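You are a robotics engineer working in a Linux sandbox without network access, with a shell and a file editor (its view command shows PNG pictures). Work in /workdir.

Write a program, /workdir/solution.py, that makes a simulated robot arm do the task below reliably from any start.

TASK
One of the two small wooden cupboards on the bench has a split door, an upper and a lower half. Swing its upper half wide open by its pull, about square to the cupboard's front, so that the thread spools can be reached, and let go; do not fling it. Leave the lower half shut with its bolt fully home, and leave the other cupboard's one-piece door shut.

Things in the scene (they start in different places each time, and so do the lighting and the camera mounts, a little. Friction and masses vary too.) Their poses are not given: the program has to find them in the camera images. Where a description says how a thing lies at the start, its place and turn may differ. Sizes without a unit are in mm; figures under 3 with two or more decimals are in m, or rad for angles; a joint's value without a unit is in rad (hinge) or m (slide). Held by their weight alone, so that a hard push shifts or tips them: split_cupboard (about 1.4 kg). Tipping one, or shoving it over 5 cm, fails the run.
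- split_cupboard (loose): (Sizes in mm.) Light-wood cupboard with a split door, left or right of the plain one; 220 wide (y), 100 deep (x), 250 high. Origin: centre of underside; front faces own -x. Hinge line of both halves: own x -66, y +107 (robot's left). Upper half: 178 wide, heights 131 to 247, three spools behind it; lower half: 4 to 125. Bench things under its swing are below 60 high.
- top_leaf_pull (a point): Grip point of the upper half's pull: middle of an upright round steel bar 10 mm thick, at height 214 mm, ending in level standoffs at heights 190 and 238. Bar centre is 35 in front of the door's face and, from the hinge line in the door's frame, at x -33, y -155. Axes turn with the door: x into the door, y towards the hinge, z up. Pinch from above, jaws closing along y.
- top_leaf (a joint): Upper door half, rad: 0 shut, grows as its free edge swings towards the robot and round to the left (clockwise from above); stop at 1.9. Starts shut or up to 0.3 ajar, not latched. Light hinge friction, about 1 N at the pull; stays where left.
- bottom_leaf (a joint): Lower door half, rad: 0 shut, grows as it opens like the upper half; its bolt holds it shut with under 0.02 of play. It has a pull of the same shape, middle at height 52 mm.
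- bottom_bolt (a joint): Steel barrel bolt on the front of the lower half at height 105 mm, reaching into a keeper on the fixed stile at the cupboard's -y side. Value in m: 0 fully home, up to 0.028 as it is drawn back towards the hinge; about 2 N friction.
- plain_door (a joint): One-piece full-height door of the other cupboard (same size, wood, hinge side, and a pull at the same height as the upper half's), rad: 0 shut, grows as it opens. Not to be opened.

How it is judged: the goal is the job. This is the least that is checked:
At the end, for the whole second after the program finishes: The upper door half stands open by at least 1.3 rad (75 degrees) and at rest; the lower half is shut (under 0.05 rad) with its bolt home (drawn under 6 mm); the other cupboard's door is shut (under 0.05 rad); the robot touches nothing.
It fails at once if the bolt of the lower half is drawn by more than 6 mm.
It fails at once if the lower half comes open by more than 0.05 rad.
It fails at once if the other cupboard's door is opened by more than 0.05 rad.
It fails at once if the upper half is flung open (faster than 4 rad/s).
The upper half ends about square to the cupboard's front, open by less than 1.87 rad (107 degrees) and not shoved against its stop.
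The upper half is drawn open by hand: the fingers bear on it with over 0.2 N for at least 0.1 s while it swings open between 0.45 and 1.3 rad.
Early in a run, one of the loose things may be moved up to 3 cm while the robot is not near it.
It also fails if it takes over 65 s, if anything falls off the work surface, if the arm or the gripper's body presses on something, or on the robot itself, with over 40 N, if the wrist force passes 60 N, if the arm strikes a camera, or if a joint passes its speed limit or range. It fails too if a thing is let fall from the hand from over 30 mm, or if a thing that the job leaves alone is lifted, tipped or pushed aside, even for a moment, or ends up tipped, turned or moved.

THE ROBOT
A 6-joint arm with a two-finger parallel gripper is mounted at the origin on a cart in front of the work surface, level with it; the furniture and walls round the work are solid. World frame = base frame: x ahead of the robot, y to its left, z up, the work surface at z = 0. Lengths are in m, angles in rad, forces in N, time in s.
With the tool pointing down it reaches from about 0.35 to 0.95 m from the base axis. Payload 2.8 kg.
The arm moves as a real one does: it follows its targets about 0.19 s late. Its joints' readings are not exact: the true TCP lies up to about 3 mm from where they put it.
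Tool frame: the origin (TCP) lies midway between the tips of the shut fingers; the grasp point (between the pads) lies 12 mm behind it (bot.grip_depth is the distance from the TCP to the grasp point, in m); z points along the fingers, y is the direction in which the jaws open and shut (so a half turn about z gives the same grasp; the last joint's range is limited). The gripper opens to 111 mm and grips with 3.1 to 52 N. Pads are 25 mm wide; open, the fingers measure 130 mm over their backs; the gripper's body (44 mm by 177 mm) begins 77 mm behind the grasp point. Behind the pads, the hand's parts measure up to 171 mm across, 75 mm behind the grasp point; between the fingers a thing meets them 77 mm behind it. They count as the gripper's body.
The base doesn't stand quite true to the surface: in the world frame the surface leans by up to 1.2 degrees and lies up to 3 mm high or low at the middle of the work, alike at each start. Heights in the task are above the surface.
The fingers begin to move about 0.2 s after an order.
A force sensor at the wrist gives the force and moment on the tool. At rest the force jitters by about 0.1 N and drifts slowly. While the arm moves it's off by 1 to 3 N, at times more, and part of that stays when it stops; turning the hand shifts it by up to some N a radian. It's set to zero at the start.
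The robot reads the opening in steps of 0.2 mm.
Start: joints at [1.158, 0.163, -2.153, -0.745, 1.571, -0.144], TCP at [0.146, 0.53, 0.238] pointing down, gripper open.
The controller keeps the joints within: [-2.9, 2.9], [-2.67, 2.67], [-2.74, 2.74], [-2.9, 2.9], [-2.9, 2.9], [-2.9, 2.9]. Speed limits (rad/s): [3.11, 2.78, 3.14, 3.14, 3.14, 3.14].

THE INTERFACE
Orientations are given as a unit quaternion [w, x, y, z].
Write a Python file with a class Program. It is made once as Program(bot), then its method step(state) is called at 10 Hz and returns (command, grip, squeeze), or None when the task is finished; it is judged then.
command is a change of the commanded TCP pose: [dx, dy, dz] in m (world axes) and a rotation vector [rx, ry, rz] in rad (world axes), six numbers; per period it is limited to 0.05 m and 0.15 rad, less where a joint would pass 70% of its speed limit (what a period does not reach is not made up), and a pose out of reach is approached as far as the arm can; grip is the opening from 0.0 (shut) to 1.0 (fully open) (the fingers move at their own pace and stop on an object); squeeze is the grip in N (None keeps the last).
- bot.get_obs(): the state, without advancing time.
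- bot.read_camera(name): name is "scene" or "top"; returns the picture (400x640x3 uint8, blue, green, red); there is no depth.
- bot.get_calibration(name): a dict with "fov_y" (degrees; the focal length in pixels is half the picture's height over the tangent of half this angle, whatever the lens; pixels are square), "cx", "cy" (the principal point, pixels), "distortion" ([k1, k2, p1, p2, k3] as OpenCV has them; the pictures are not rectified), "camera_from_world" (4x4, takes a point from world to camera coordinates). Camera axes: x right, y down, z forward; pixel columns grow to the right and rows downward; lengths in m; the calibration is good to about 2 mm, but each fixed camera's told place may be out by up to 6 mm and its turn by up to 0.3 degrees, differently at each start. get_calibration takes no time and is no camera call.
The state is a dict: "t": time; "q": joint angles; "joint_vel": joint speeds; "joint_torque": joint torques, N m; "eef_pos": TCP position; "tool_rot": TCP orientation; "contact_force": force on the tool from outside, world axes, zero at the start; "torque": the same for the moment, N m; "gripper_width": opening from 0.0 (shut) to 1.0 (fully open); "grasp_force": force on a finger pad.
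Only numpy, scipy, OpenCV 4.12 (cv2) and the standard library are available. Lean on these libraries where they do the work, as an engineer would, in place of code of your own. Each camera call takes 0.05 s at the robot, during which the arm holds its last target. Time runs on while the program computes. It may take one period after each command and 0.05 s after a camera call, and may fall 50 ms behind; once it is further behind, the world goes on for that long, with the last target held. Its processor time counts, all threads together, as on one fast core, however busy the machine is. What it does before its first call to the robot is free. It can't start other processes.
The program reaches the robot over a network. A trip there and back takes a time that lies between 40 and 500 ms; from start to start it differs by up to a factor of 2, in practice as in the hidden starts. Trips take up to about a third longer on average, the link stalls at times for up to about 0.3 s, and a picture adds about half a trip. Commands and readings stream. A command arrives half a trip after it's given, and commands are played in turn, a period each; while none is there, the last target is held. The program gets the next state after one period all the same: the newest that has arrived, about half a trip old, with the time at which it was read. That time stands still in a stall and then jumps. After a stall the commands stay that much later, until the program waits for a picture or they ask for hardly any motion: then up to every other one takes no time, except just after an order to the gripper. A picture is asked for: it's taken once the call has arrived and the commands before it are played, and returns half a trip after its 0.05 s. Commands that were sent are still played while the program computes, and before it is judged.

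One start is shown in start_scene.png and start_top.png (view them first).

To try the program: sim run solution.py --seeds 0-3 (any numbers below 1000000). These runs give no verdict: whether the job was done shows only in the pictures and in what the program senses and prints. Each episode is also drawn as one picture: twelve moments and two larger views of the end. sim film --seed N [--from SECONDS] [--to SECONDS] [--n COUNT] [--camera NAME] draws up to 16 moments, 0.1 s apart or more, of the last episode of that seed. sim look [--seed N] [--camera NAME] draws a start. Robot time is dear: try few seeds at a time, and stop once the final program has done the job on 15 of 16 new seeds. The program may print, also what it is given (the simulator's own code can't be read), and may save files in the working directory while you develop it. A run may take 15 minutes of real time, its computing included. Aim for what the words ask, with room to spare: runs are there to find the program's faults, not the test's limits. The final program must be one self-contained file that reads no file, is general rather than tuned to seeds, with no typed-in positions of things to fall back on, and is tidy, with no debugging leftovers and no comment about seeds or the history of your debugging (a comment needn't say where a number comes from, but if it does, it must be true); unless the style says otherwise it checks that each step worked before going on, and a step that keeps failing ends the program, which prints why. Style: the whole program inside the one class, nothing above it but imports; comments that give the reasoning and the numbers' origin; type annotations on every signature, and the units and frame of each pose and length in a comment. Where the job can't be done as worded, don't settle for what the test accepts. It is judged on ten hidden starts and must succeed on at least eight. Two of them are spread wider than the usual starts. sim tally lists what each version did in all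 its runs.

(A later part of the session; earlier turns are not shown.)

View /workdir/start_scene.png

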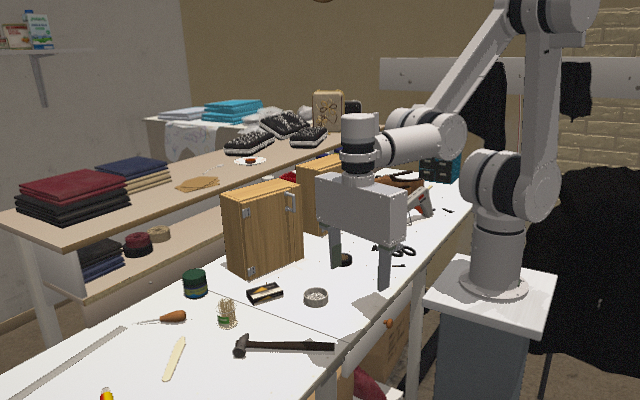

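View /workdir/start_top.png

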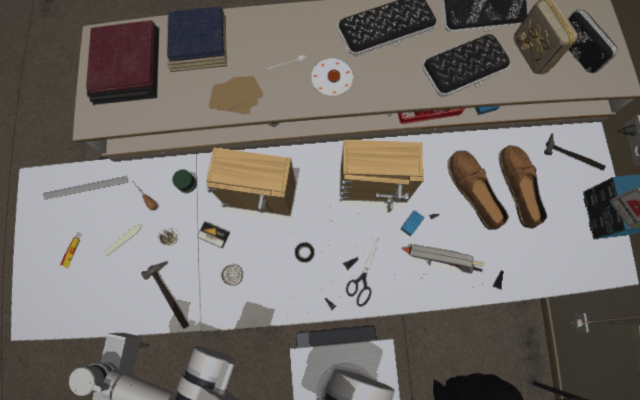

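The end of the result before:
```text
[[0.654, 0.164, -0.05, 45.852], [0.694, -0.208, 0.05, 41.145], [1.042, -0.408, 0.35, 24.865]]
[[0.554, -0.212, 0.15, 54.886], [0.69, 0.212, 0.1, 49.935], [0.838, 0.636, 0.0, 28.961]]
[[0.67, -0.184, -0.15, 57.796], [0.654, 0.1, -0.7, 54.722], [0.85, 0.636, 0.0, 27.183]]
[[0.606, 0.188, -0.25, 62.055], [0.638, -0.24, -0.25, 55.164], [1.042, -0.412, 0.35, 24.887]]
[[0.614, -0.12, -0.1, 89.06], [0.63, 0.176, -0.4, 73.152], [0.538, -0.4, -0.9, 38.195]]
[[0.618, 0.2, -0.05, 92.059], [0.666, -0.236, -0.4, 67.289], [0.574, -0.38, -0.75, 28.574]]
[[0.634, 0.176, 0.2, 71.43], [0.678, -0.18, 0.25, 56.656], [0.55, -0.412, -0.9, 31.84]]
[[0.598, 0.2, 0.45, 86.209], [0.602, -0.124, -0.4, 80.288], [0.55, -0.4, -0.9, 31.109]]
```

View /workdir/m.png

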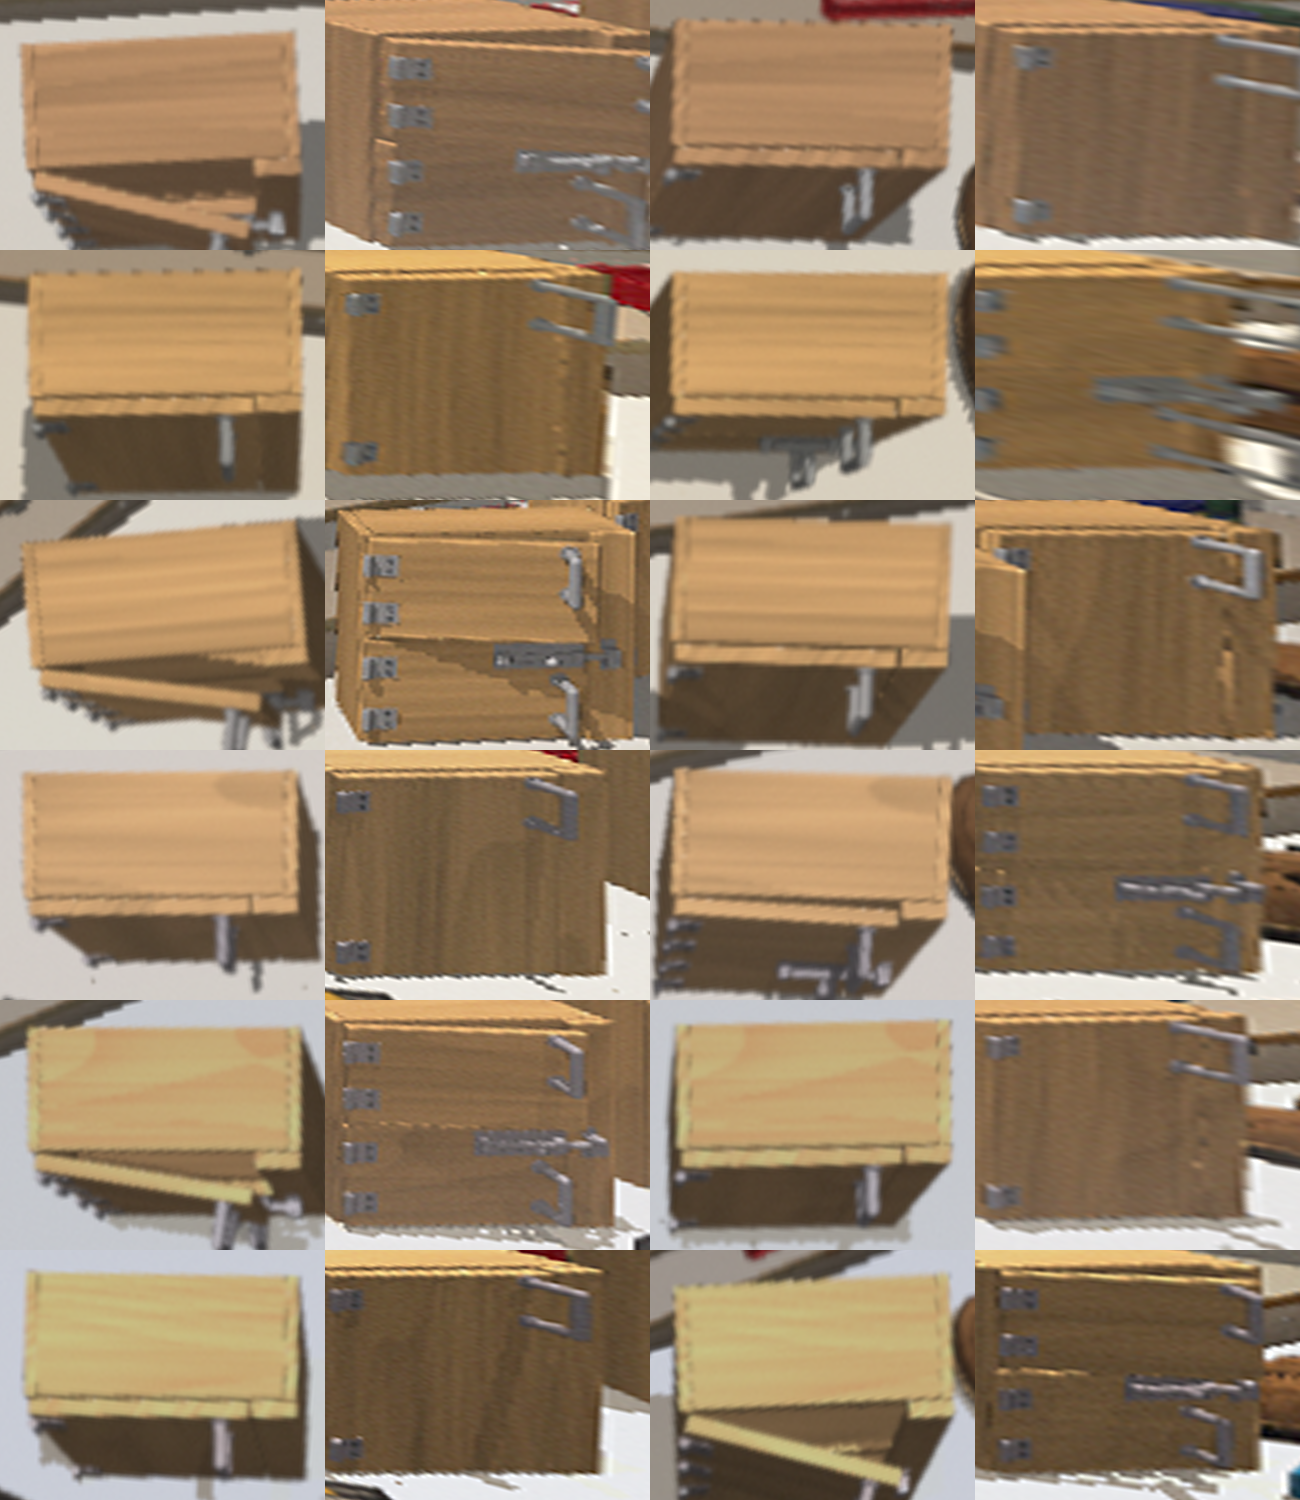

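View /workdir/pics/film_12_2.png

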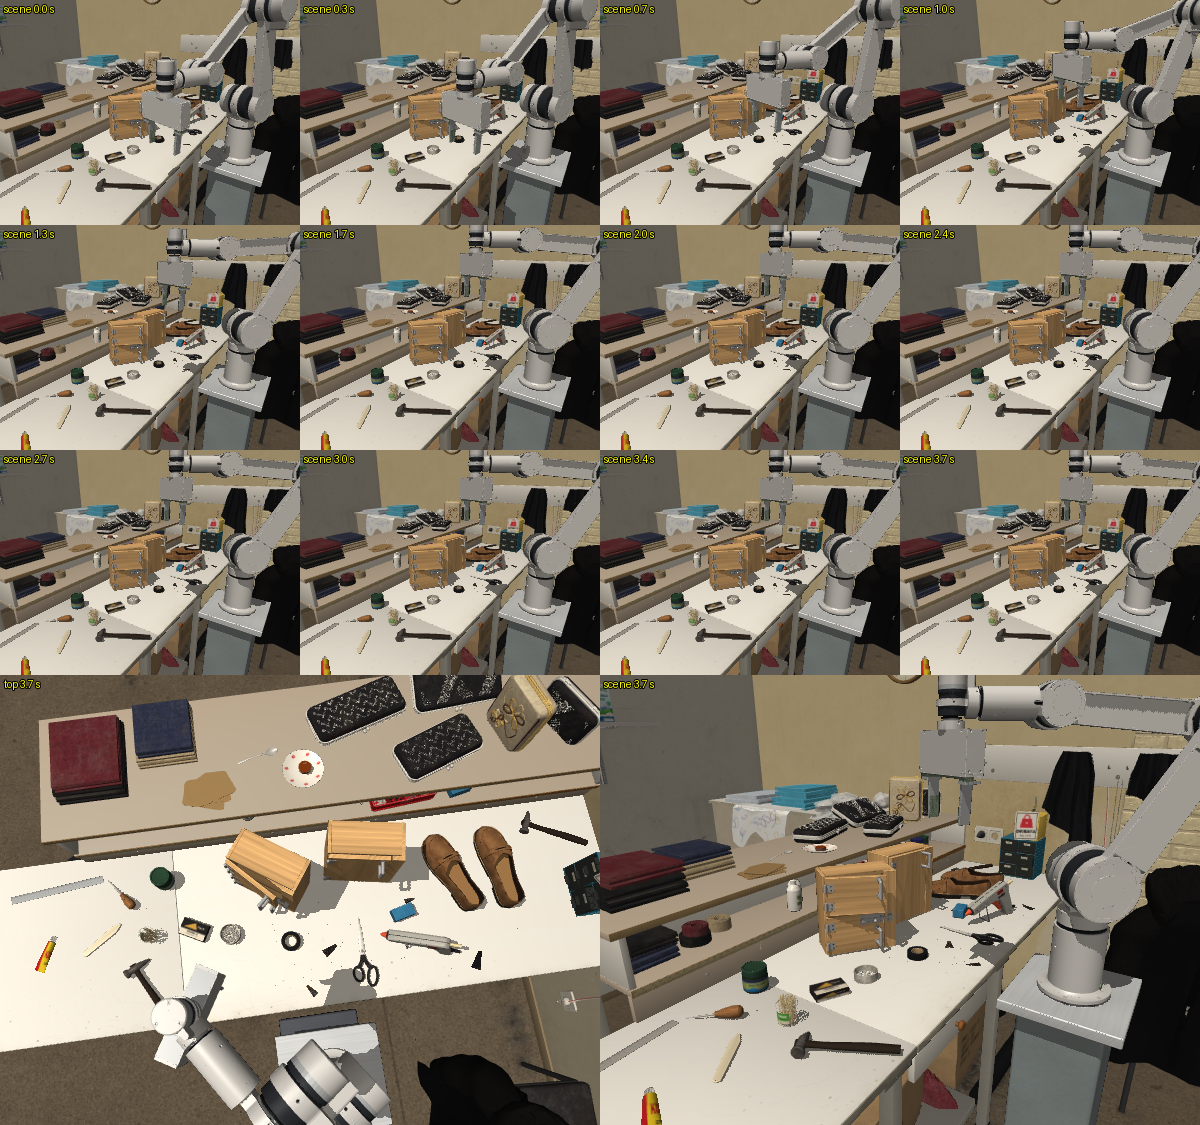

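```bash
cd /workdir; cat > kin.py <<'E'
import pickle,numpy as np
from scipy.optimize import least_squares
L=sum([pickle.load(open(f'data/s{s}.pkl','rb'))['log'] for s in range(8)],[])
q=np.array([l['q'] for l in L]);P=np.array([l['eef_pos'] for l in L])
def fk(p,q):
    a=q[:,1];b=q[:,1]-q[:,2];c=b+q[:,3]-np.pi/2
    r=p[0]*np.sin(a)+p[1]*np.sin(b)+p[2]*np.cos(c)-p[5]*np.sin(c);z=p[3]+p[0]*np.cos(a)+p[1]*np.cos(b)-p[2]*np.sin(c)-p[5]*(np.cos(c)-1)
    return np.c_[r*np.cos(q[:,0])-p[4]*np.sin(q[:,0]),r*np.sin(q[:,0])+p[4]*np.cos(q[:,0]),z]
r=least_squares(lambda p:(fk(p,q)-P).ravel(),[.4,.4,.1,0,.08,.3]);print(r.x,np.abs(r.fun).max())
for rr in(.25,.28,.3,.33,.35,.4):
  for z in (.2,.3):
    s=least_squares(lambda u:(lambda P:[np.hypot(*P[:2])-rr,P[2]-z])(fk(r.x,np.array([[0,u[0],u[1],np.pi/2-u[0]+u[1],0,0]]))[0]),[0,-2.2]);print(rr,z,s.x.round(2),round(np.pi/2-s.x[0]+s.x[1],2))
for l in L[:19]:print(round(l['t'],2),l['eef_pos'].round(4),l['contact_force'].round(2))
E
python3 kin.py
```

```text
[0.41615    0.35059    0.21918    0.06554    0.07913832 0.23188   ] 1.4204704973985738e-05
0.25 0.2 [-0.78 -2.83] -0.47
0.25 0.3 [-0.92 -2.54] -0.05
0.28 0.2 [-0.58 -2.81] -0.65
0.28 0.3 [-0.79 -2.53] -0.17
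0.3 0.2 [-0.47 -2.78] -0.74
0.3 0.3 [-0.71 -2.51] -0.23
0.33 0.2 [-0.33 -2.73] -0.83
0.33 0.3 [-0.59 -2.48] -0.32
0.35 0.2 [-0.25 -2.7 ] -0.87
0.35 0.3 [-0.51 -2.46] -0.37
0.4 0.2 [-0.09 -2.59] -0.92
0.4 0.3 [-0.34 -2.38] -0.47
0.0 [0.1459 0.5298 0.2379] [0. 0. 0.]
0.0 [0.1459 0.5298 0.2379] [0. 0. 0.]
0.1 [0.1459 0.5298 0.2378] [-0.02 -0.14  0.07]
0.19 [0.1459 0.5298 0.2379] [0.08 0.04 0.01]
0.3 [0.1459 0.5298 0.2384] [-0.65  0.42  0.01]
0.39 [0.1476 0.5269 0.2427] [-1.74  0.82  0.6 ]
0.5 [0.1524 0.5154 0.2523] [-0.46  0.73  0.11]
0.6 [0.1592 0.4996 0.266 ] [-1.7   0.34 -0.49]
0.7 [0.168  0.4792 0.2836] [-1.89  0.37 -0.27]
0.79 [0.1774 0.4573 0.3026] [-1.41  1.26 -1.77]
0.9 [0.1891 0.4275 0.3261] [-1.26 -0.9  -0.32]
1.0 [0.1993 0.3973 0.3462] [ 0.23  0.35 -1.96]
1.1 [0.2109 0.3695 0.3697] [ 0.23 -0.07 -0.54]
1.2 [0.2217 0.3432 0.3918] [ 1.72  1.58 -0.63]
1.3 [0.231  0.3195 0.4111] [-1.97 -0.6  -0.31]
1.4 [0.2385 0.2999 0.4269] [ 0.22  1.8  -0.57]
1.5 [0.244  0.2853 0.4384] [0.66 0.84 0.19]
1.59 [0.2471 0.277  0.4448] [-0.19  0.51  0.74]
1.7 [0.2489 0.2726 0.4482] [ 0.05 -0.05 -0.14]
```

```bash
cd /workdir; cat > vis.txt <<'E'
    # ------------------------------------------------------------------ geometry

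    @staticmethod
    def turn_z(angle: float) -> np.ndarray:
        """Rotation matrix of a turn by `angle` (rad) about z."""
        c, s = np.cos(angle), np.sin(angle)
        return np.array([[c, -s, 0.0], [s, c, 0.0], [0.0, 0.0, 1.0]])

    def frames(self, fit: np.ndarray, which: int) -> list[tuple[np.ndarray, np.ndarray]]:
        """World (rotation, origin in m) of one cupboard's CARCASS and DOOR frames."""
        height, slope_x, slope_y = fit[self.BENCH]
        x, y, yaw, swing = fit[self.CUPBOARD[which]]
        lean = cv2.Rodrigues(np.array([slope_y, -slope_x, 0.0]))[0]
        rot = lean @ self.turn_z(yaw)
        origin = np.array([x, y, height + slope_x * (x - self.MID_REACH) + slope_y * y])
        return [(rot, origin), (rot @ self.turn_z(-swing), origin + rot @ self.HINGE)]

    def to_world(self, fit: np.ndarray, which: int, frame: np.ndarray | int,
                 points: np.ndarray) -> np.ndarray:
        """World places (m) of `points` (m), each given in the cupboard frame `frame` names."""
        carcass, door = (points @ rot.T + origin for rot, origin in self.frames(fit, which))
        return np.where(np.asarray(frame)[..., None] == self.DOOR, door, carcass)

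    def project(self, fit: np.ndarray, camera: str, points: np.ndarray) -> np.ndarray:
        """Pixels of world `points` (m), with the fit's correction of the camera's mount."""
        lens, distortion, pose = self.cameras[camera]
        error = fit[self.MOUNT[camera]]
        local = points.reshape(-1, 3) @ pose[:3, :3].T + pose[:3, 3]
        pixels = cv2.projectPoints(local, error[:3], error[3:], lens, distortion)[0]
        return pixels.reshape(points.shape[:-1] + (2,))

    def blocked(self, fit: np.ndarray, camera: str, points: np.ndarray,
                behind: bool = False) -> np.ndarray:
        """Whether a cupboard's wood lies before (or behind) each world point (m) in the view."""
        pose = self.cameras[camera][2]
        eye = -pose[:3, :3].T @ pose[:3, 3]
        hit = np.zeros(len(points), bool)
        for which in (0, 1):
            frames = self.frames(fit, which)
            for frame, low, high in self.BOXES:
                rot, origin = frames[frame]
                start = (points - origin) @ rot
                ray = (eye - points) @ rot * (-1.0 if behind else 1.0) + 1e-12
                # Slab test on a box shrunk by 0.5 mm, so that it does not hide its own edges.
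                ends = np.array([np.add(low, 5e-4) - start, np.add(high, -5e-4) - start]) / ray
                hit |= np.maximum(ends.min(0).max(1), 0.0) < ends.max(0).min(1)
        return hit

    # -------------------------------------------------------------------- vision

    @staticmethod
    def sample(image: np.ndarray, pixels: np.ndarray) -> np.ndarray:
        """Interpolated values of `image` at an array of (column, row) pixels."""
        grid = pixels.reshape(-1, pixels.shape[-2], 2).astype(np.float32)
        values = cv2.remap(image, grid, None, cv2.INTER_LINEAR, borderMode=cv2.BORDER_REPLICATE)
        return values.reshape(pixels.shape[:-1] + image.shape[2:])

    def take_pictures(self) -> None:
        """Read both cameras and keep, for each, the three images that the fit works on."""
        for camera in self.cameras:
            picture = self.bot.read_camera(camera).astype(np.float32)
            blue, green, red = cv2.split(cv2.GaussianBlur(picture, (0, 0), 0.5))
            # Edges: brightness and two colour differences; the latter ignore grey shadows.
            self.colour[camera] = cv2.merge([(blue + green + red) / 3, red - blue, red - green])
            # Lit wood is both bright and orange, unlike the bench, the shelf or shaded sides.
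            self.lit_wood[camera] = np.sqrt(np.maximum(red - blue, 0.0) * green)
            # Saturation tells wood from steel in light and in shade alike.
            self.saturation[camera] = (red - blue) / (red + blue + 10.0)

    def find_tops(self) -> np.ndarray:
        """A rough fit: the two best matches of a cupboard's top in the view from above."""
        fit = np.zeros(self.FIT_SIZE)
        cell = 0.004  # m, about 1.5 pixels
        # World grid (m) at the height of the tops, over all that the arm can reach ahead.
        x, y = np.meshgrid(np.arange(0.25, 1.05, cell), np.arange(-0.7, 0.7, cell), indexing="ij")
        grid = np.stack([x, y, np.full_like(x, self.SIZE[2])], -1)
        plan = self.sample(self.lit_wood["top"], self.project(fit, "top", grid))
        offsets = np.stack(np.meshgrid(*[np.arange(-36, 37) * cell] * 2, indexing="ij"), -1)
        yaws = np.arange(-1.0, 1.01, 0.04)
        scores = []
        for yaw in yaws:
            u, v = np.moveaxis(offsets @ self.turn_z(yaw)[:2, :2], -1, 0)
            # Distance (m) outside the top's outline; the front is left out, as the door varies.
            outside = np.maximum(u - self.SIZE[0] / 2, abs(v) - self.SIZE[1] / 2)
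            body = u > -self.SIZE[0] / 2
            parts = (body & (outside < 0), body & (outside < 0) & (outside > -0.01),
                     body & (outside > 0) & (outside < 0.01))
            face, rim, surround = (part / part.sum() for part in parts)
            scores.append(cv2.filter2D(plan, -1, (face + rim) / 2 - surround))
        best, best_yaw = np.max(scores, 0), yaws[np.argmax(scores, 0)]
        tops = []
        for _ in self.CUPBOARD:
            peak = np.unravel_index(best.argmax(), best.shape)
            tops.append((x[peak], y[peak], best_yaw[peak], 0.0))
            best[np.hypot(x - x[peak], y - y[peak]) < 0.17] = -np.inf
        fit[self.CUPBOARD[0]], fit[self.CUPBOARD[1]] = tops
        return fit

    def find_swing(self, fit: np.ndarray, which: int, widest: float) -> float:
        """The door angle (rad, up to `widest`) that best explains the view from above.

        The door's top is a strip of lit wood with none just before it, and the steel of the
        pull's upper standoff sticks out of it.
        """
        along = np.linspace(-0.17, -0.04, 14)  # m, door frame, as are all the points here
        strip = np.array([[(x, y, self.DOOR_TOP) for y in along] for x in (0.008, -0.004)])
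        standoff = np.array([(x, self.PULL[1], 0.24) for x in np.linspace(-0.03, -0.008, 14)])
        points = np.concatenate([strip, [standoff]])
        angles = np.arange(0.0, widest, 0.01)
        trial, places = fit.copy(), []
        for angle in angles:
            trial[self.SWING[which]] = angle
            places.append(self.to_world(trial, which, self.DOOR, points))
        wood = self.sample(self.lit_wood["top"], self.project(fit, "top", np.array(places))).mean(2)
        return float(angles[np.argmax(wood[:, 0] - 0.7 * wood[:, 1] - 0.3 * wood[:, 2])])

    def visible_edges(self, fit: np.ndarray, camera: str, which: int) -> tuple[np.ndarray, ...]:
        """Visible points of a cupboard's edges: frames, places (m, in those), pixels, normals."""
        frames, points, ahead = self.edge_points
        world = self.to_world(fit, which, frames, points)
        pixels = self.project(fit, camera, world)
        along = self.project(fit, camera, self.to_world(fit, which, frames, ahead)) - pixels
        length = np.linalg.norm(along, axis=1)
        # An edge seen nearly end on would count the same few pixels many times over.
        seen = ~self.blocked(fit, camera, world) & (length > 1.0)
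        normals = along[seen, ::-1] * (1.0, -1.0) / length[seen, None]
        return frames[seen], points[seen], pixels[seen], normals

    def contrast(self, camera: str, pixels: np.ndarray, normals: np.ndarray) -> np.ndarray:
        """Change of colour across each pixel along its normal, in grey levels."""
        before, after = (self.sample(self.colour[camera], pixels + side * normals)
                         for side in (-0.7, 0.7))
        return np.linalg.norm(after - before, axis=-1)

    def align_scene(self, fit: np.ndarray) -> None:
        """Turn the scene camera in `fit` by the pixel shift that lays most edges on edges."""
        edges = [self.visible_edges(fit, "scene", which) for which in (0, 1)]
        pixels, normals = (np.concatenate([edge[i] for edge in edges]) for i in (2, 3))
        shifts = np.mgrid[-7:7.1:0.5, -7:7.1:0.5].reshape(2, -1).T
        score = np.sqrt(self.contrast("scene", pixels + shifts[:, None], normals)).mean(1)
        right, down = shifts[score.argmax()] / self.cameras["scene"][0][0, 0]
        fit[self.MOUNT["scene"]][:2] += (-down, right)

    def refine(self, fit: np.ndarray, cameras: tuple[str, ...],
               reaches: tuple[float, ...]) -> tuple[np.ndarray, list[float]]:
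        """Pull the model's edges onto the pictures' nearest ones, once per reach (pixels).

        Also gives, for each cupboard, the share of its edge points that met an edge.
        """
        for reach in reaches:
            steps = np.arange(-reach, reach + 0.01, 0.125)
            matches, met = [], [[], []]
            for camera in cameras:
                for which in (0, 1):
                    frames, points, pixels, normals = self.visible_edges(fit, camera, which)
                    if not len(points):
                        continue
                    across = pixels + steps[:, None, None] * normals
                    strength = self.contrast(camera, across, normals)
                    peak = np.zeros_like(strength, bool)
                    peak[1:-1] = (strength[1:-1] >= strength[:-2]) & (strength[1:-1] > strength[2:])
                    peak &= strength > self.MIN_CONTRAST
                    pick = (peak * strength * np.exp(-(steps / reach) ** 2)[:, None]).argmax(0)
                    found = peak.any(0)
                    targets = pixels + steps[pick, None] * normals
                    met[which].extend(found & (abs(steps[pick]) < 1.0))
                    if found.any():
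                        matches.append((camera, which, frames[found], points[found],
                                        targets[found], normals[found]))
            fit = least_squares(self.misfit, fit, args=(matches,), method="lm", x_scale=0.01,
                                xtol=1e-3, ftol=1e-3).x if matches else fit
        return fit, [float(np.mean(flags)) if flags else 0.0 for flags in met]

    def misfit(self, fit: np.ndarray, matches: list[tuple]) -> np.ndarray:
        """Residuals, in standard deviations, of matched edge points and of the known bounds."""
        residuals = [fit * self.PRIOR_WEIGHT]
        for camera, which, frames, points, targets, normals in matches:
            pixels = self.project(fit, camera, self.to_world(fit, which, frames, points))
            gap = ((pixels - targets) * normals).sum(1)
            # Gaps well over half a pixel are mostly wrong matches, so their weight falls off.
            residuals.append(gap / (1.0 + (gap / 0.5) ** 2) ** 0.3 / self.EDGE_SIGMA)
        return np.concatenate(residuals)

    def split_evidence(self, fit: np.ndarray, which: int) -> float:
        """Votes for (+) or against (-) steel where only a split door has it.

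        Only points seen against the cupboard's own wood vote, since the bench is grey too.
        """
        votes = 0.0
        frames, points = self.SPLIT_STEEL[:, 0], self.SPLIT_STEEL[:, 1:]
        steel = self.to_world(fit, which, frames, points)
        wood = self.to_world(fit, which, self.CARCASS, self.BARE_WOOD)
        for camera, image in self.saturation.items():
            usable = ~self.blocked(fit, camera, steel) & self.blocked(fit, camera, steel, True)
            if usable.any():
                reference = np.median(self.sample(image, self.project(fit, camera, wood)))
                if reference > 0.1:
                    ratio = self.sample(image, self.project(fit, camera, steel[usable])) / reference
                    votes += np.clip((0.7 - ratio) / 0.3, -1.0, 1.0).sum()
        return float(votes)

    def fit_scene(self, fit: np.ndarray, widest: float) -> tuple[np.ndarray, list[float]]:
        """Refine a rough fit on the last pictures; doors may be open by up to `widest` (rad)."""
        for cameras, reaches in ((("top",), (3.0, 2.0)), (("top", "scene"), (2.5, 1.5, 1.5))):
            for which in (0, 1):
                fit[self.SWING[which]] = self.find_swing(fit, which, widest)
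            if "scene" in cameras:
                self.align_scene(fit)
            fit, met = self.refine(fit, cameras, reaches)
        return fit, met
E
cat > head.txt <<'E'
from collections.abc import Generator
from typing import Any

import cv2
import numpy as np
from scipy.optimize import least_squares
from scipy.spatial.transform import Rotation


class Program:
    """Opens the upper half of the split door by its pull.

    A wire model of both cupboards is fitted to the two camera pictures, and the steel of the
    bolt and middle hinges tells which has the split door. The fingers pinch the pull lightly
    from above, centre on it by touch and carry it round the hinge. A last look checks the door.

    Lengths are in m, angles in rad, forces in N, times in s; "world" is the robot's base frame.
    """

    # ---- The cupboards. CARCASS frame: centre of the underside, front towards -x. DOOR frame:
    # on the hinge line at bench level, turning with the upper half (x into it, y to the hinge).
    CARCASS, DOOR = 0, 1
    SIZE = (0.100, 0.220, 0.250)  # m, from the task, as are the next three
    HINGE = np.array([-0.066, 0.107, 0.0])  # m, CARCASS frame
    PULL = np.array([-0.033, -0.155, 0.214])  # m, DOOR frame: middle of the bar
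    DOOR_TOP = 0.247  # m
    # The remaining shapes follow from the task's sizes, with thicknesses and the places of
    # the steel fittings read off camera pictures.
    # Solid wood as (frame, low corner, high corner), m: carcass, stile, lower half, upper half.
    BOXES = ((CARCASS, (-0.050, -0.110, 0.000), (0.050, 0.110, 0.250)),
             (CARCASS, (-0.064, -0.110, 0.000), (-0.049, -0.074, 0.250)),
             (CARCASS, (-0.064, -0.071, 0.004), (-0.052, 0.107, 0.125)),
             (DOOR, (0.002, -0.178, 0.131), (0.014, 0.000, 0.247)))
    # Edges that show well, as (frame, one end, other end), m.
    EDGES = ((CARCASS, (0.050, -0.110, 0.250), (0.050, 0.110, 0.250)),  # top: back
             (CARCASS, (-0.050, 0.110, 0.250), (0.050, 0.110, 0.250)),  # top: left
             (CARCASS, (-0.064, -0.110, 0.250), (0.050, -0.110, 0.250)),  # top: right
             (CARCASS, (-0.064, -0.110, 0.250), (-0.064, -0.074, 0.250)),  # top of the stile
             (CARCASS, (0.050, 0.110, 0.000), (0.050, 0.110, 0.250)),  # upright: back left
             (CARCASS, (0.050, -0.110, 0.000), (0.050, -0.110, 0.250)),  # upright: back right
             (CARCASS, (-0.064, -0.110, 0.000), (-0.064, -0.110, 0.250)),  # upright: stile
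             (CARCASS, (-0.050, 0.110, 0.000), (0.050, 0.110, 0.000)),  # foot: left
             (CARCASS, (-0.064, -0.110, 0.000), (0.050, -0.110, 0.000)),  # foot: right
             (CARCASS, (-0.064, -0.070, 0.004), (-0.064, 0.090, 0.004)),  # foot of the door
             (DOOR, (0.002, -0.145, 0.247), (0.002, -0.010, 0.247)),  # top of the door's face,
             (DOOR, (0.002, -0.180, 0.247), (0.002, -0.164, 0.247)))  # either side of the pull
    # Steel that only the split door has, as (frame, x, y, z), m: the bolt and middle hinges.
    SPLIT_STEEL = np.array([(0, -0.068, y, 0.105) for y in np.linspace(-0.065, -0.005, 9)]
                           + [(0, -0.066, y, 0.097) for y in (0.087, 0.094, 0.101)]
                           + [(1, 0.000, y, 0.160) for y in (-0.020, -0.013, -0.006)])
    # Points (m, CARCASS frame) where both kinds of door are bare, for the wood's colour.
    BARE_WOOD = np.array([(-0.064, y, z) for y in (0.02, 0.04, 0.06) for z in (0.06, 0.12, 0.18)])

    # ---- The fit is one vector, in the world frame but for the mounts.
    BENCH = slice(0, 3)  # height (m) at MID_REACH ahead of the base, slopes along x and y
    CUPBOARD = (slice(3, 7), slice(7, 11))  # each: x, y (m), yaw, door angle (rad)
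    SWING = (6, 10)  # where the two door angles are
    MOUNT = {"top": slice(11, 17), "scene": slice(17, 23)}  # turn (rad), shift (m), camera axes
    FIT_SIZE = 23
    MID_REACH = 0.65  # m
    # One over the expected size of each entry: about half the task's bounds on the bench (3 mm,
    # 1.2 degrees) and on the mounts (0.3 degrees, 6 mm); the cupboards are as good as free.
    PRIOR_WEIGHT = 1.0 / np.array([0.002, 0.01, 0.01] + [10.0] * 8
                                  + ([0.002] * 3 + [0.003] * 3) * 2)
    EDGE_SIGMA = 0.7  # pixels; generous, as neighbouring edge points err together
    MIN_CONTRAST = 10.0  # grey levels, above that of the wood's grain

#CONST
    def __init__(self, bot: Any) -> None:
        self.bot = bot
        self.cameras = {}  # name: lens matrix, distortion, camera_from_world (m)
        for name in self.MOUNT:
            told = bot.get_calibration(name)
            focal = 200.0 / np.tan(np.radians(told["fov_y"]) / 2)  # pictures are 400 high
            lens = np.array([[focal, 0.0, told["cx"]], [0.0, focal, told["cy"]], [0.0, 0.0, 1.0]])
            self.cameras[name] = (lens, np.array(told["distortion"], float),
                                  np.array(told["camera_from_world"], float))
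        self.colour, self.lit_wood, self.saturation = {}, {}, {}
        # A point about every 8 mm of edge: frames, places, places one step on (m, own frame).
        samples = []
        for frame, start, end in self.EDGES:
            chain = np.linspace(start, end, round(np.linalg.norm(np.subtract(end, start)) / 0.008) + 1)
            samples += [(frame, here, ahead) for here, ahead in zip(chain[1:-1], chain[2:])]
        self.edge_points = tuple(np.array(column) for column in zip(*samples))
#INIT

E
cat > tv.py <<'E'
import pickle,cv2,numpy as np,time,sys,os
if os.path.exists('solution.py'): exec(open('solution.py').read())
else: exec(open('head.txt').read()+open('vis.txt').read())
cv2.setNumThreads(1)
np.set_printoptions(precision=3,suppress=True,linewidth=200)
class Bot:
    grip_depth=.0115
    def __init__(s,d):s.d=d
    def get_calibration(s,n):return s.d[n][1]
    def read_camera(s,n):return s.d[n][0]
    def get_obs(s):return s.d['st']
def draw(p,d,fit,Z=4):
    out=[]
    for cam in('top','scene'):
        c=p.project(fit,cam,np.mean([p.to_world(fit,w,0,np.array([[-.03,0,.14]])) for w in(0,1)],0))[0].astype(int)
        W=130 if cam=='top' else 90
        x0,y0=c[0]-W,c[1]-62
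        im=cv2.resize(d[cam][0][y0:y0+124,x0:x0+2*W],None,fx=Z,fy=Z,interpolation=cv2.INTER_CUBIC)
        def dots(px,col):
            for u in (px-[x0,y0]+.5)*Z-.5: cv2.circle(im,tuple(int(round(a)) for a in u),1,col,-1)
        for w in(0,1):
            dots(p.visible_edges(fit,cam,w)[2],(0,255,0))
            dots(p.project(fit,cam,p.to_world(fit,w,p.SPLIT_STEEL[:,0],p.SPLIT_STEEL[:,1:])),(255,0,0))
            dots(p.project(fit,cam,p.to_world(fit,w,1,p.PULL+np.array([[0,0,-.024],[0,0,0],[0,0,.024],[.017,0,.024]]))),(0,0,255))
        out.append(im)
    return np.hstack(out)
if __name__=='__main__':
  rows=[]
  for f in sys.argv[1:]:
    d=pickle.load(open(f,'rb'));p=Program(Bot(d));t=time.process_time();p.take_pictures();f0=p.find_tops();t1=time.process_time()
    fit,met=p.fit_scene(f0.copy(),0.5)
    print(f,fit[:3]*1e3,fit[3:7],fit[7:11],np.array(met),[round(p.split_evidence(fit,w),1) for w in(0,1)],round(t1-t,2),round(time.process_time()-t1,2));print('     ',(fit-f0)[[3,4,5,7,8,9]],(fit[11:]*1e3).round(1))
    rows.append(draw(p,d,fit))
  cv2.imwrite('m.png',np.vstack(rows[:4]))
  if len(rows)>4: cv2.imwrite('z.png',np.vstack(rows[4:8]))
E
OPENBLAS_NUM_THREADS=1 python3 tv.py data/s?.pkl
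```

View /workdir/m.png

```text
data/s0.pkl [-1.127 10.464 -9.969] [ 0.645  0.16  -0.005  0.281] [ 0.696 -0.213  0.034  0.001] [0.969 0.935] [21.8, -27.1] 0.41 0.27
      [-0.001 -0.008 -0.005 -0.002 -0.005 -0.006] [ 0.8 -0.5 -0.5 -3.4 -1.6  1.  -1.4  2.1  1.   3.5  1.2  2. ]
data/s1.pkl [ -2.359  20.091 -12.897] [ 0.567 -0.22   0.142  0.003] [ 0.706  0.202  0.108 -0.008] [0.972 0.996] [27.9, -24.9] 0.38 0.25
      [ 0.009 -0.012 -0.018  0.012 -0.01  -0.012] [-2.2 -1.9  0.3 -4.3  3.1  1.8 -0.2 -0.7  0.6  0.2  0.9  5.7]
data/s2.pkl [ -1.315  16.914 -11.064] [ 0.651  0.101 -0.615  0.197] [ 0.674 -0.185 -0.183  0.   ] [1.    0.992] [21.5, -21.2] 0.46 0.39
      [ 0.001 -0.003 -0.015 -0.    -0.001 -0.023] [ 1.4  0.3  1.  -0.2 -2.1 -0.4 -2.2 -0.1 -0.1  1.6  3.9  0.3]
data/s3.pkl [  0.494  15.656 -15.253] [ 0.644 -0.24  -0.282  0.031] [ 0.615  0.189 -0.243 -0.004] [0.952 0.955] [30.0, -18.8] 0.35 0.23
      [ 0.002  0.    -0.002  0.005  0.001 -0.003] [-0.2  1.1  0.3  1.1  0.6  0.4  1.4 -1.2  0.2 -1.1 -1.3 -1.1]
data/s4.pkl [ -1.27   16.885 -14.579] [ 0.626 -0.127 -0.084 -0.005] [ 0.638  0.171 -0.403  0.158] [0.987 0.911] [-23.4, 21.0] 0.34 0.21
      [ 0.008 -0.007 -0.004  0.008 -0.005 -0.003] [-1.1 -0.6  1.2 -0.7  3.4  3.   1.6 -1.7 -1.1 -1.5 -1.6  1.9]
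data/s5.pkl [ -1.321  17.716 -13.292] [ 0.629  0.198 -0.067 -0.002] [ 0.671 -0.24  -0.353  0.301] [0.943 0.983] [-20.9, 21.0] 0.34 0.22
      [ 0.007 -0.002 -0.027  0.009 -0.004  0.007] [-1.  -0.4  1.7  0.   2.9  3.5  1.8 -2.2 -1.3 -1.5 -1.4  0.9]
data/s6.pkl [  0.362  17.783 -12.763] [0.642 0.175 0.208 0.035] [ 0.689 -0.182  0.27  -0.002] [0.972 0.978] [29.7, -25.7] 0.35 0.21
      [ 0.008 -0.005  0.008  0.007 -0.002 -0.01 ] [-0.8  0.2 -0.2 -0.3  2.5  0.2  1.3 -1.1  0.1 -1.8 -2.   1.1]
data/s7.pkl [ -1.389  17.36  -11.069] [ 0.599  0.198  0.42  -0.003] [ 0.599 -0.127 -0.364  0.141] [0.899 0.955] [-23.1, 21.0] 0.35 0.22
      [ 0.001 -0.002 -0.02  -0.003 -0.003 -0.004] [ 1.7 -0.8 -0.1 -0.5 -1.   2.5 -0.6  1.3 -0.8  1.4  1.1 -0.5]
```

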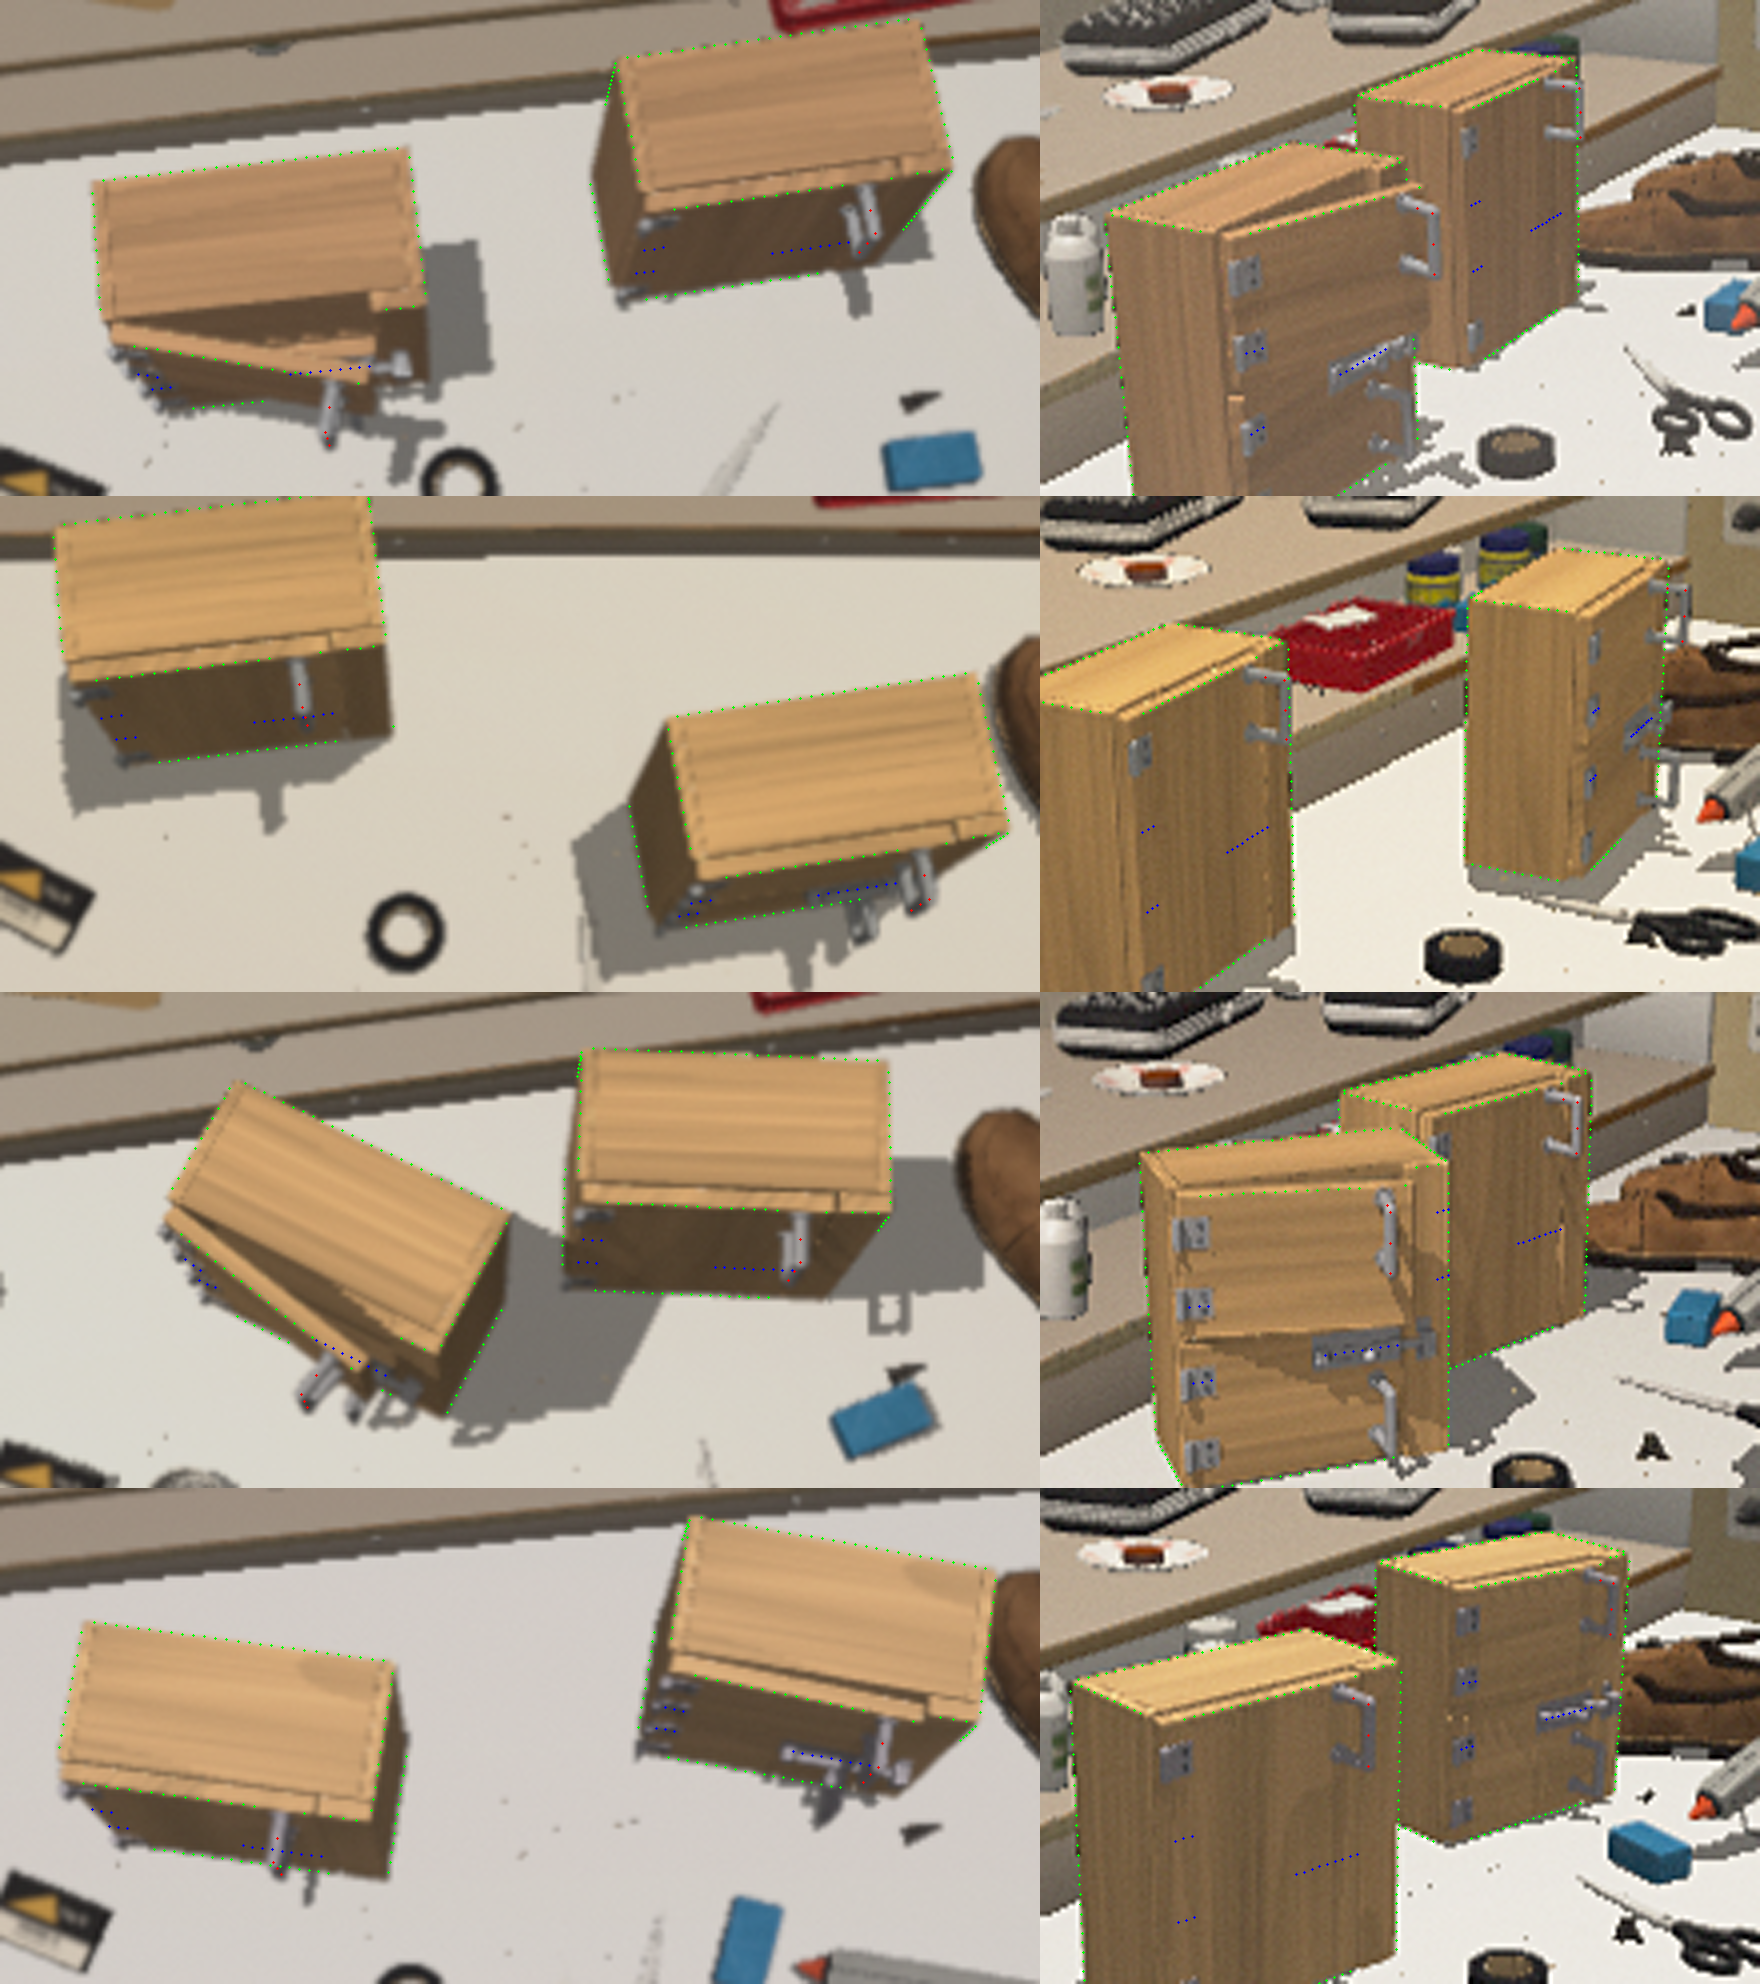

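```bash
cd /workdir; cat > mot0.txt <<'E'

    def step(self, state):
        self.state=state; self.log.append((self.phase,self.grip,self.pos.copy(),state))
        r=next(self.script,None)
        if r is None:
            import pickle,time
            f=f'/workdir/data/r_{time.time():.3f}.pkl';pickle.dump(dict(log=self.log,shots=self.shots),open(f,'wb'));print(f)
        return r
    def command(self,pos,rot):
        c=np.r_[pos-self.pos,(rot*self.rot.inv()).as_rotvec()];self.pos,self.rot=pos,rot
        return c,self.grip/.111,3.1
    def wait(self,n):
        for _ in range(n): yield self.command(self.pos,self.rot)
    def travel(self,pos,rot,speed):
        p0,r0=self.pos,self.rot;turn=(rot*r0.inv()).as_rotvec()
        n=int(max(np.linalg.norm(pos-p0)/speed,np.linalg.norm(turn)/.8)*10)+3
        for u in (1-np.cos(np.linspace(0,np.pi,n+1)[1:]))/2: yield self.command(p0+u*(pos-p0),Rotation.from_rotvec(u*turn)*r0)
    def shot(self):
        d={n:(self.bot.read_camera(n),self.bot.get_calibration(n)) for n in("top","scene")};d['st']=self.state;self.shots.append(d)
        class B: read_camera=staticmethod(lambda n:d[n][0])
        b,self.bot=self.bot,B;self.take_pictures();self.bot=b
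    def hand(self,fit,w,a,flip,off=(0,0,0)):
        t=fit.copy();t[self.SWING[w]]=a;R,o=self.frames(t,w)[1]
        return o+R@(self.PULL+off+[0,0,-.0115]),Rotation.from_matrix(R@self.turn_z(flip)@np.diag([1,-1,-1]))
    def run(self):
        np.set_printoptions(precision=4,suppress=True,linewidth=200)
        self.pos=self.state['eef_pos'].copy();self.rot=Rotation.from_quat(self.state['tool_rot'],scalar_first=True)
        look=np.array([.25,.27,.45]),Rotation.from_euler('z',-.9)*self.rot
        yield from self.travel(*look,.25);yield from self.wait(4)
        for k in range(2):
            self.shot();fit,met=self.fit_scene(self.find_tops(),.5);w=int(self.split_evidence(fit,1)>self.split_evidence(fit,0));print(self.state['t'],fit[self.CUPBOARD[w]],met)
            yield from self.wait(10)
        a0=fit[self.SWING[w]];self.grip=.055
        self.phase='hover';yield from self.travel(*self.hand(fit,w,a0,0,np.array([0,0,.09])),.25);yield from self.wait(4);self.shot()
        self.phase='down';yield from self.travel(*self.hand(fit,w,a0,0),.05);yield from self.wait(10)
        self.phase='close'
        for g in np.arange(.036,0.0,-.001): self.grip=g;yield from self.wait(1)
        yield from self.wait(8)
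        self.phase='swing'
        for a in np.linspace(a0,1.57,60): yield self.command(*self.hand(fit,w,a,0))
        self.phase='hold';yield from self.wait(12)
        self.phase='open';self.grip=.045;yield from self.wait(14)
        self.phase='up';yield from self.travel(*self.hand(fit,w,1.57,0,np.array([0,0,.12])),.1)
        yield from self.travel(*look,.25);yield from self.wait(4);self.shot();fit,met=self.fit_scene(fit,1.95);print(self.state['t'],fit[self.CUPBOARD[w]],met)
E
python3 - <<'E'
h=open('/workdir/head.txt').read().replace('#INIT',"        self.log=[];self.shots=[];self.phase='look';self.grip=.111;self.pos=np.zeros(3);self.script=self.run()")
open('/workdir/proto.py','w').write(h+open('/workdir/vis.txt').read()+open('/workdir/mot0.txt').read())
E
cat > ren.py <<'E'
import re,os,sys
t=open(sys.argv[1]).read()
for s,f in re.findall(r'seed (\d+):.*?(/workdir/data/r_\S+pkl)',t,re.S): os.rename(f,f'/workdir/data/r{s}.pkl')
E
cat > plot.py <<'E'
import pickle,sys,cv2,numpy as np
from scipy.spatial.transform import Rotation as R
rows=[]
for s in sys.argv[1:]:
    L=pickle.load(open(f'data/r{s}.pkl','rb'))['log'];i0=next(i for i,l in enumerate(L) if l[0] in('down','pinch'));L=L[i0:]
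    im=np.full((400,1500,3),255,np.uint8);X=np.linspace(0,1499,len(L))
    for k in range(-8,9,2): cv2.line(im,(0,200-k*24),(1500,200-k*24),(150,)*3 if k==0 else (225,)*3);cv2.putText(im,str(k),(0,200-k*24),0,.4,(0,0,0))
    F=np.array([R.from_quat(l[3]['tool_rot'],scalar_first=True).inv().apply(l[3]['contact_force']) for l in L])
    for v,c in((F[:,0],(0,0,255)),(F[:,1],(0,160,0)),(F[:,2],(255,150,0)),([l[3]['grasp_force'] for l in L],(0,0,0)),([(l[3]['gripper_width']*111-10)/2 for l in L],(255,0,255))):
        cv2.polylines(im,[np.c_[X,200-24*np.array(v)].astype(np.int32)],False,c,1,cv2.LINE_AA)
    for i in range(len(L)):
        if i==0 or L[i][0]!=L[i-1][0]: cv2.line(im,(int(X[i]),0),(int(X[i]),400),(180,)*3);cv2.putText(im,L[i][0],(int(X[i])+2,390-12*(i%3)),0,.45,(0,0,0))
    cv2.putText(im,s,(30,20),0,.7,(0,0,0));rows.append(im)
cv2.imwrite('m.png',np.vstack(rows))
E
sim run proto.py --seeds 0,1,3 | tee log1; python3 ren.py log1; python3 plot.py 0 1 3
```

View /workdir/m.png

```text
seed 0: ran (32.19 s, 1.07 s of it while the program computed)
  peaks (forces smoothed over 0.04 s; joint_speed as a share of its limit): {'wrist_N': 7.08, 'joint_speed': 0.34}
  printed:
    2.0 [ 0.6444  0.1607 -0.0051  0.2806] [0.9732142857142857, 0.9310344827586207]
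    4.2583 [ 0.6446  0.1606 -0.0064  0.2813] [0.9732142857142857, 0.9348659003831418]
    29.6333 [ 0.6424  0.1639 -0.0347  1.5313] [0.9914893617021276, 0.9450980392156862]
    /workdir/data/r_1799215547.868.pkl
seed 1: ran (32.35 s, 1.12 s of it while the program computed)
  peaks (forces smoothed over 0.04 s; joint_speed as a share of its limit): {'wrist_N': 6.97, 'joint_speed': 0.29}
  printed:
    2.0167 [ 0.5672 -0.2196  0.1423  0.0036] [0.9770642201834863, 1.0]
    4.075 [ 0.5672 -0.2197  0.1426  0.003 ] [0.9724770642201835, 1.0]
    30.2 [ 0.5633 -0.2152  0.0649  1.4522] [0.9703389830508474, 0.99609375]
    /workdir/data/r_1799215548.006.pkl
seed 3: ran (32.32 s, 1.08 s of it while the program computed)
  peaks (forces smoothed over 0.04 s; joint_speed as a share of its limit): {'wrist_N': 7.82, 'joint_speed': 0.27}
  printed:
    2.0417 [ 0.6437 -0.2396 -0.2815  0.031 ] [0.956, 0.9431818181818182]
    4.0167 [ 0.6439 -0.2396 -0.281   0.0324] [0.956, 0.9393939393939394]
    30.35 [ 0.6418 -0.2338 -0.352   1.4727] [0.9715447154471545, 0.9318181818181818]
    /workdir/data/r_1799215549.818.pkl
seed 0 drawn, picture: /workdir/pics/film_15_0.png
seed 1 drawn, picture: /workdir/pics/film_15_1.png
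seed 3 drawn, picture: /workdir/pics/film_15_3.png
3 run
```

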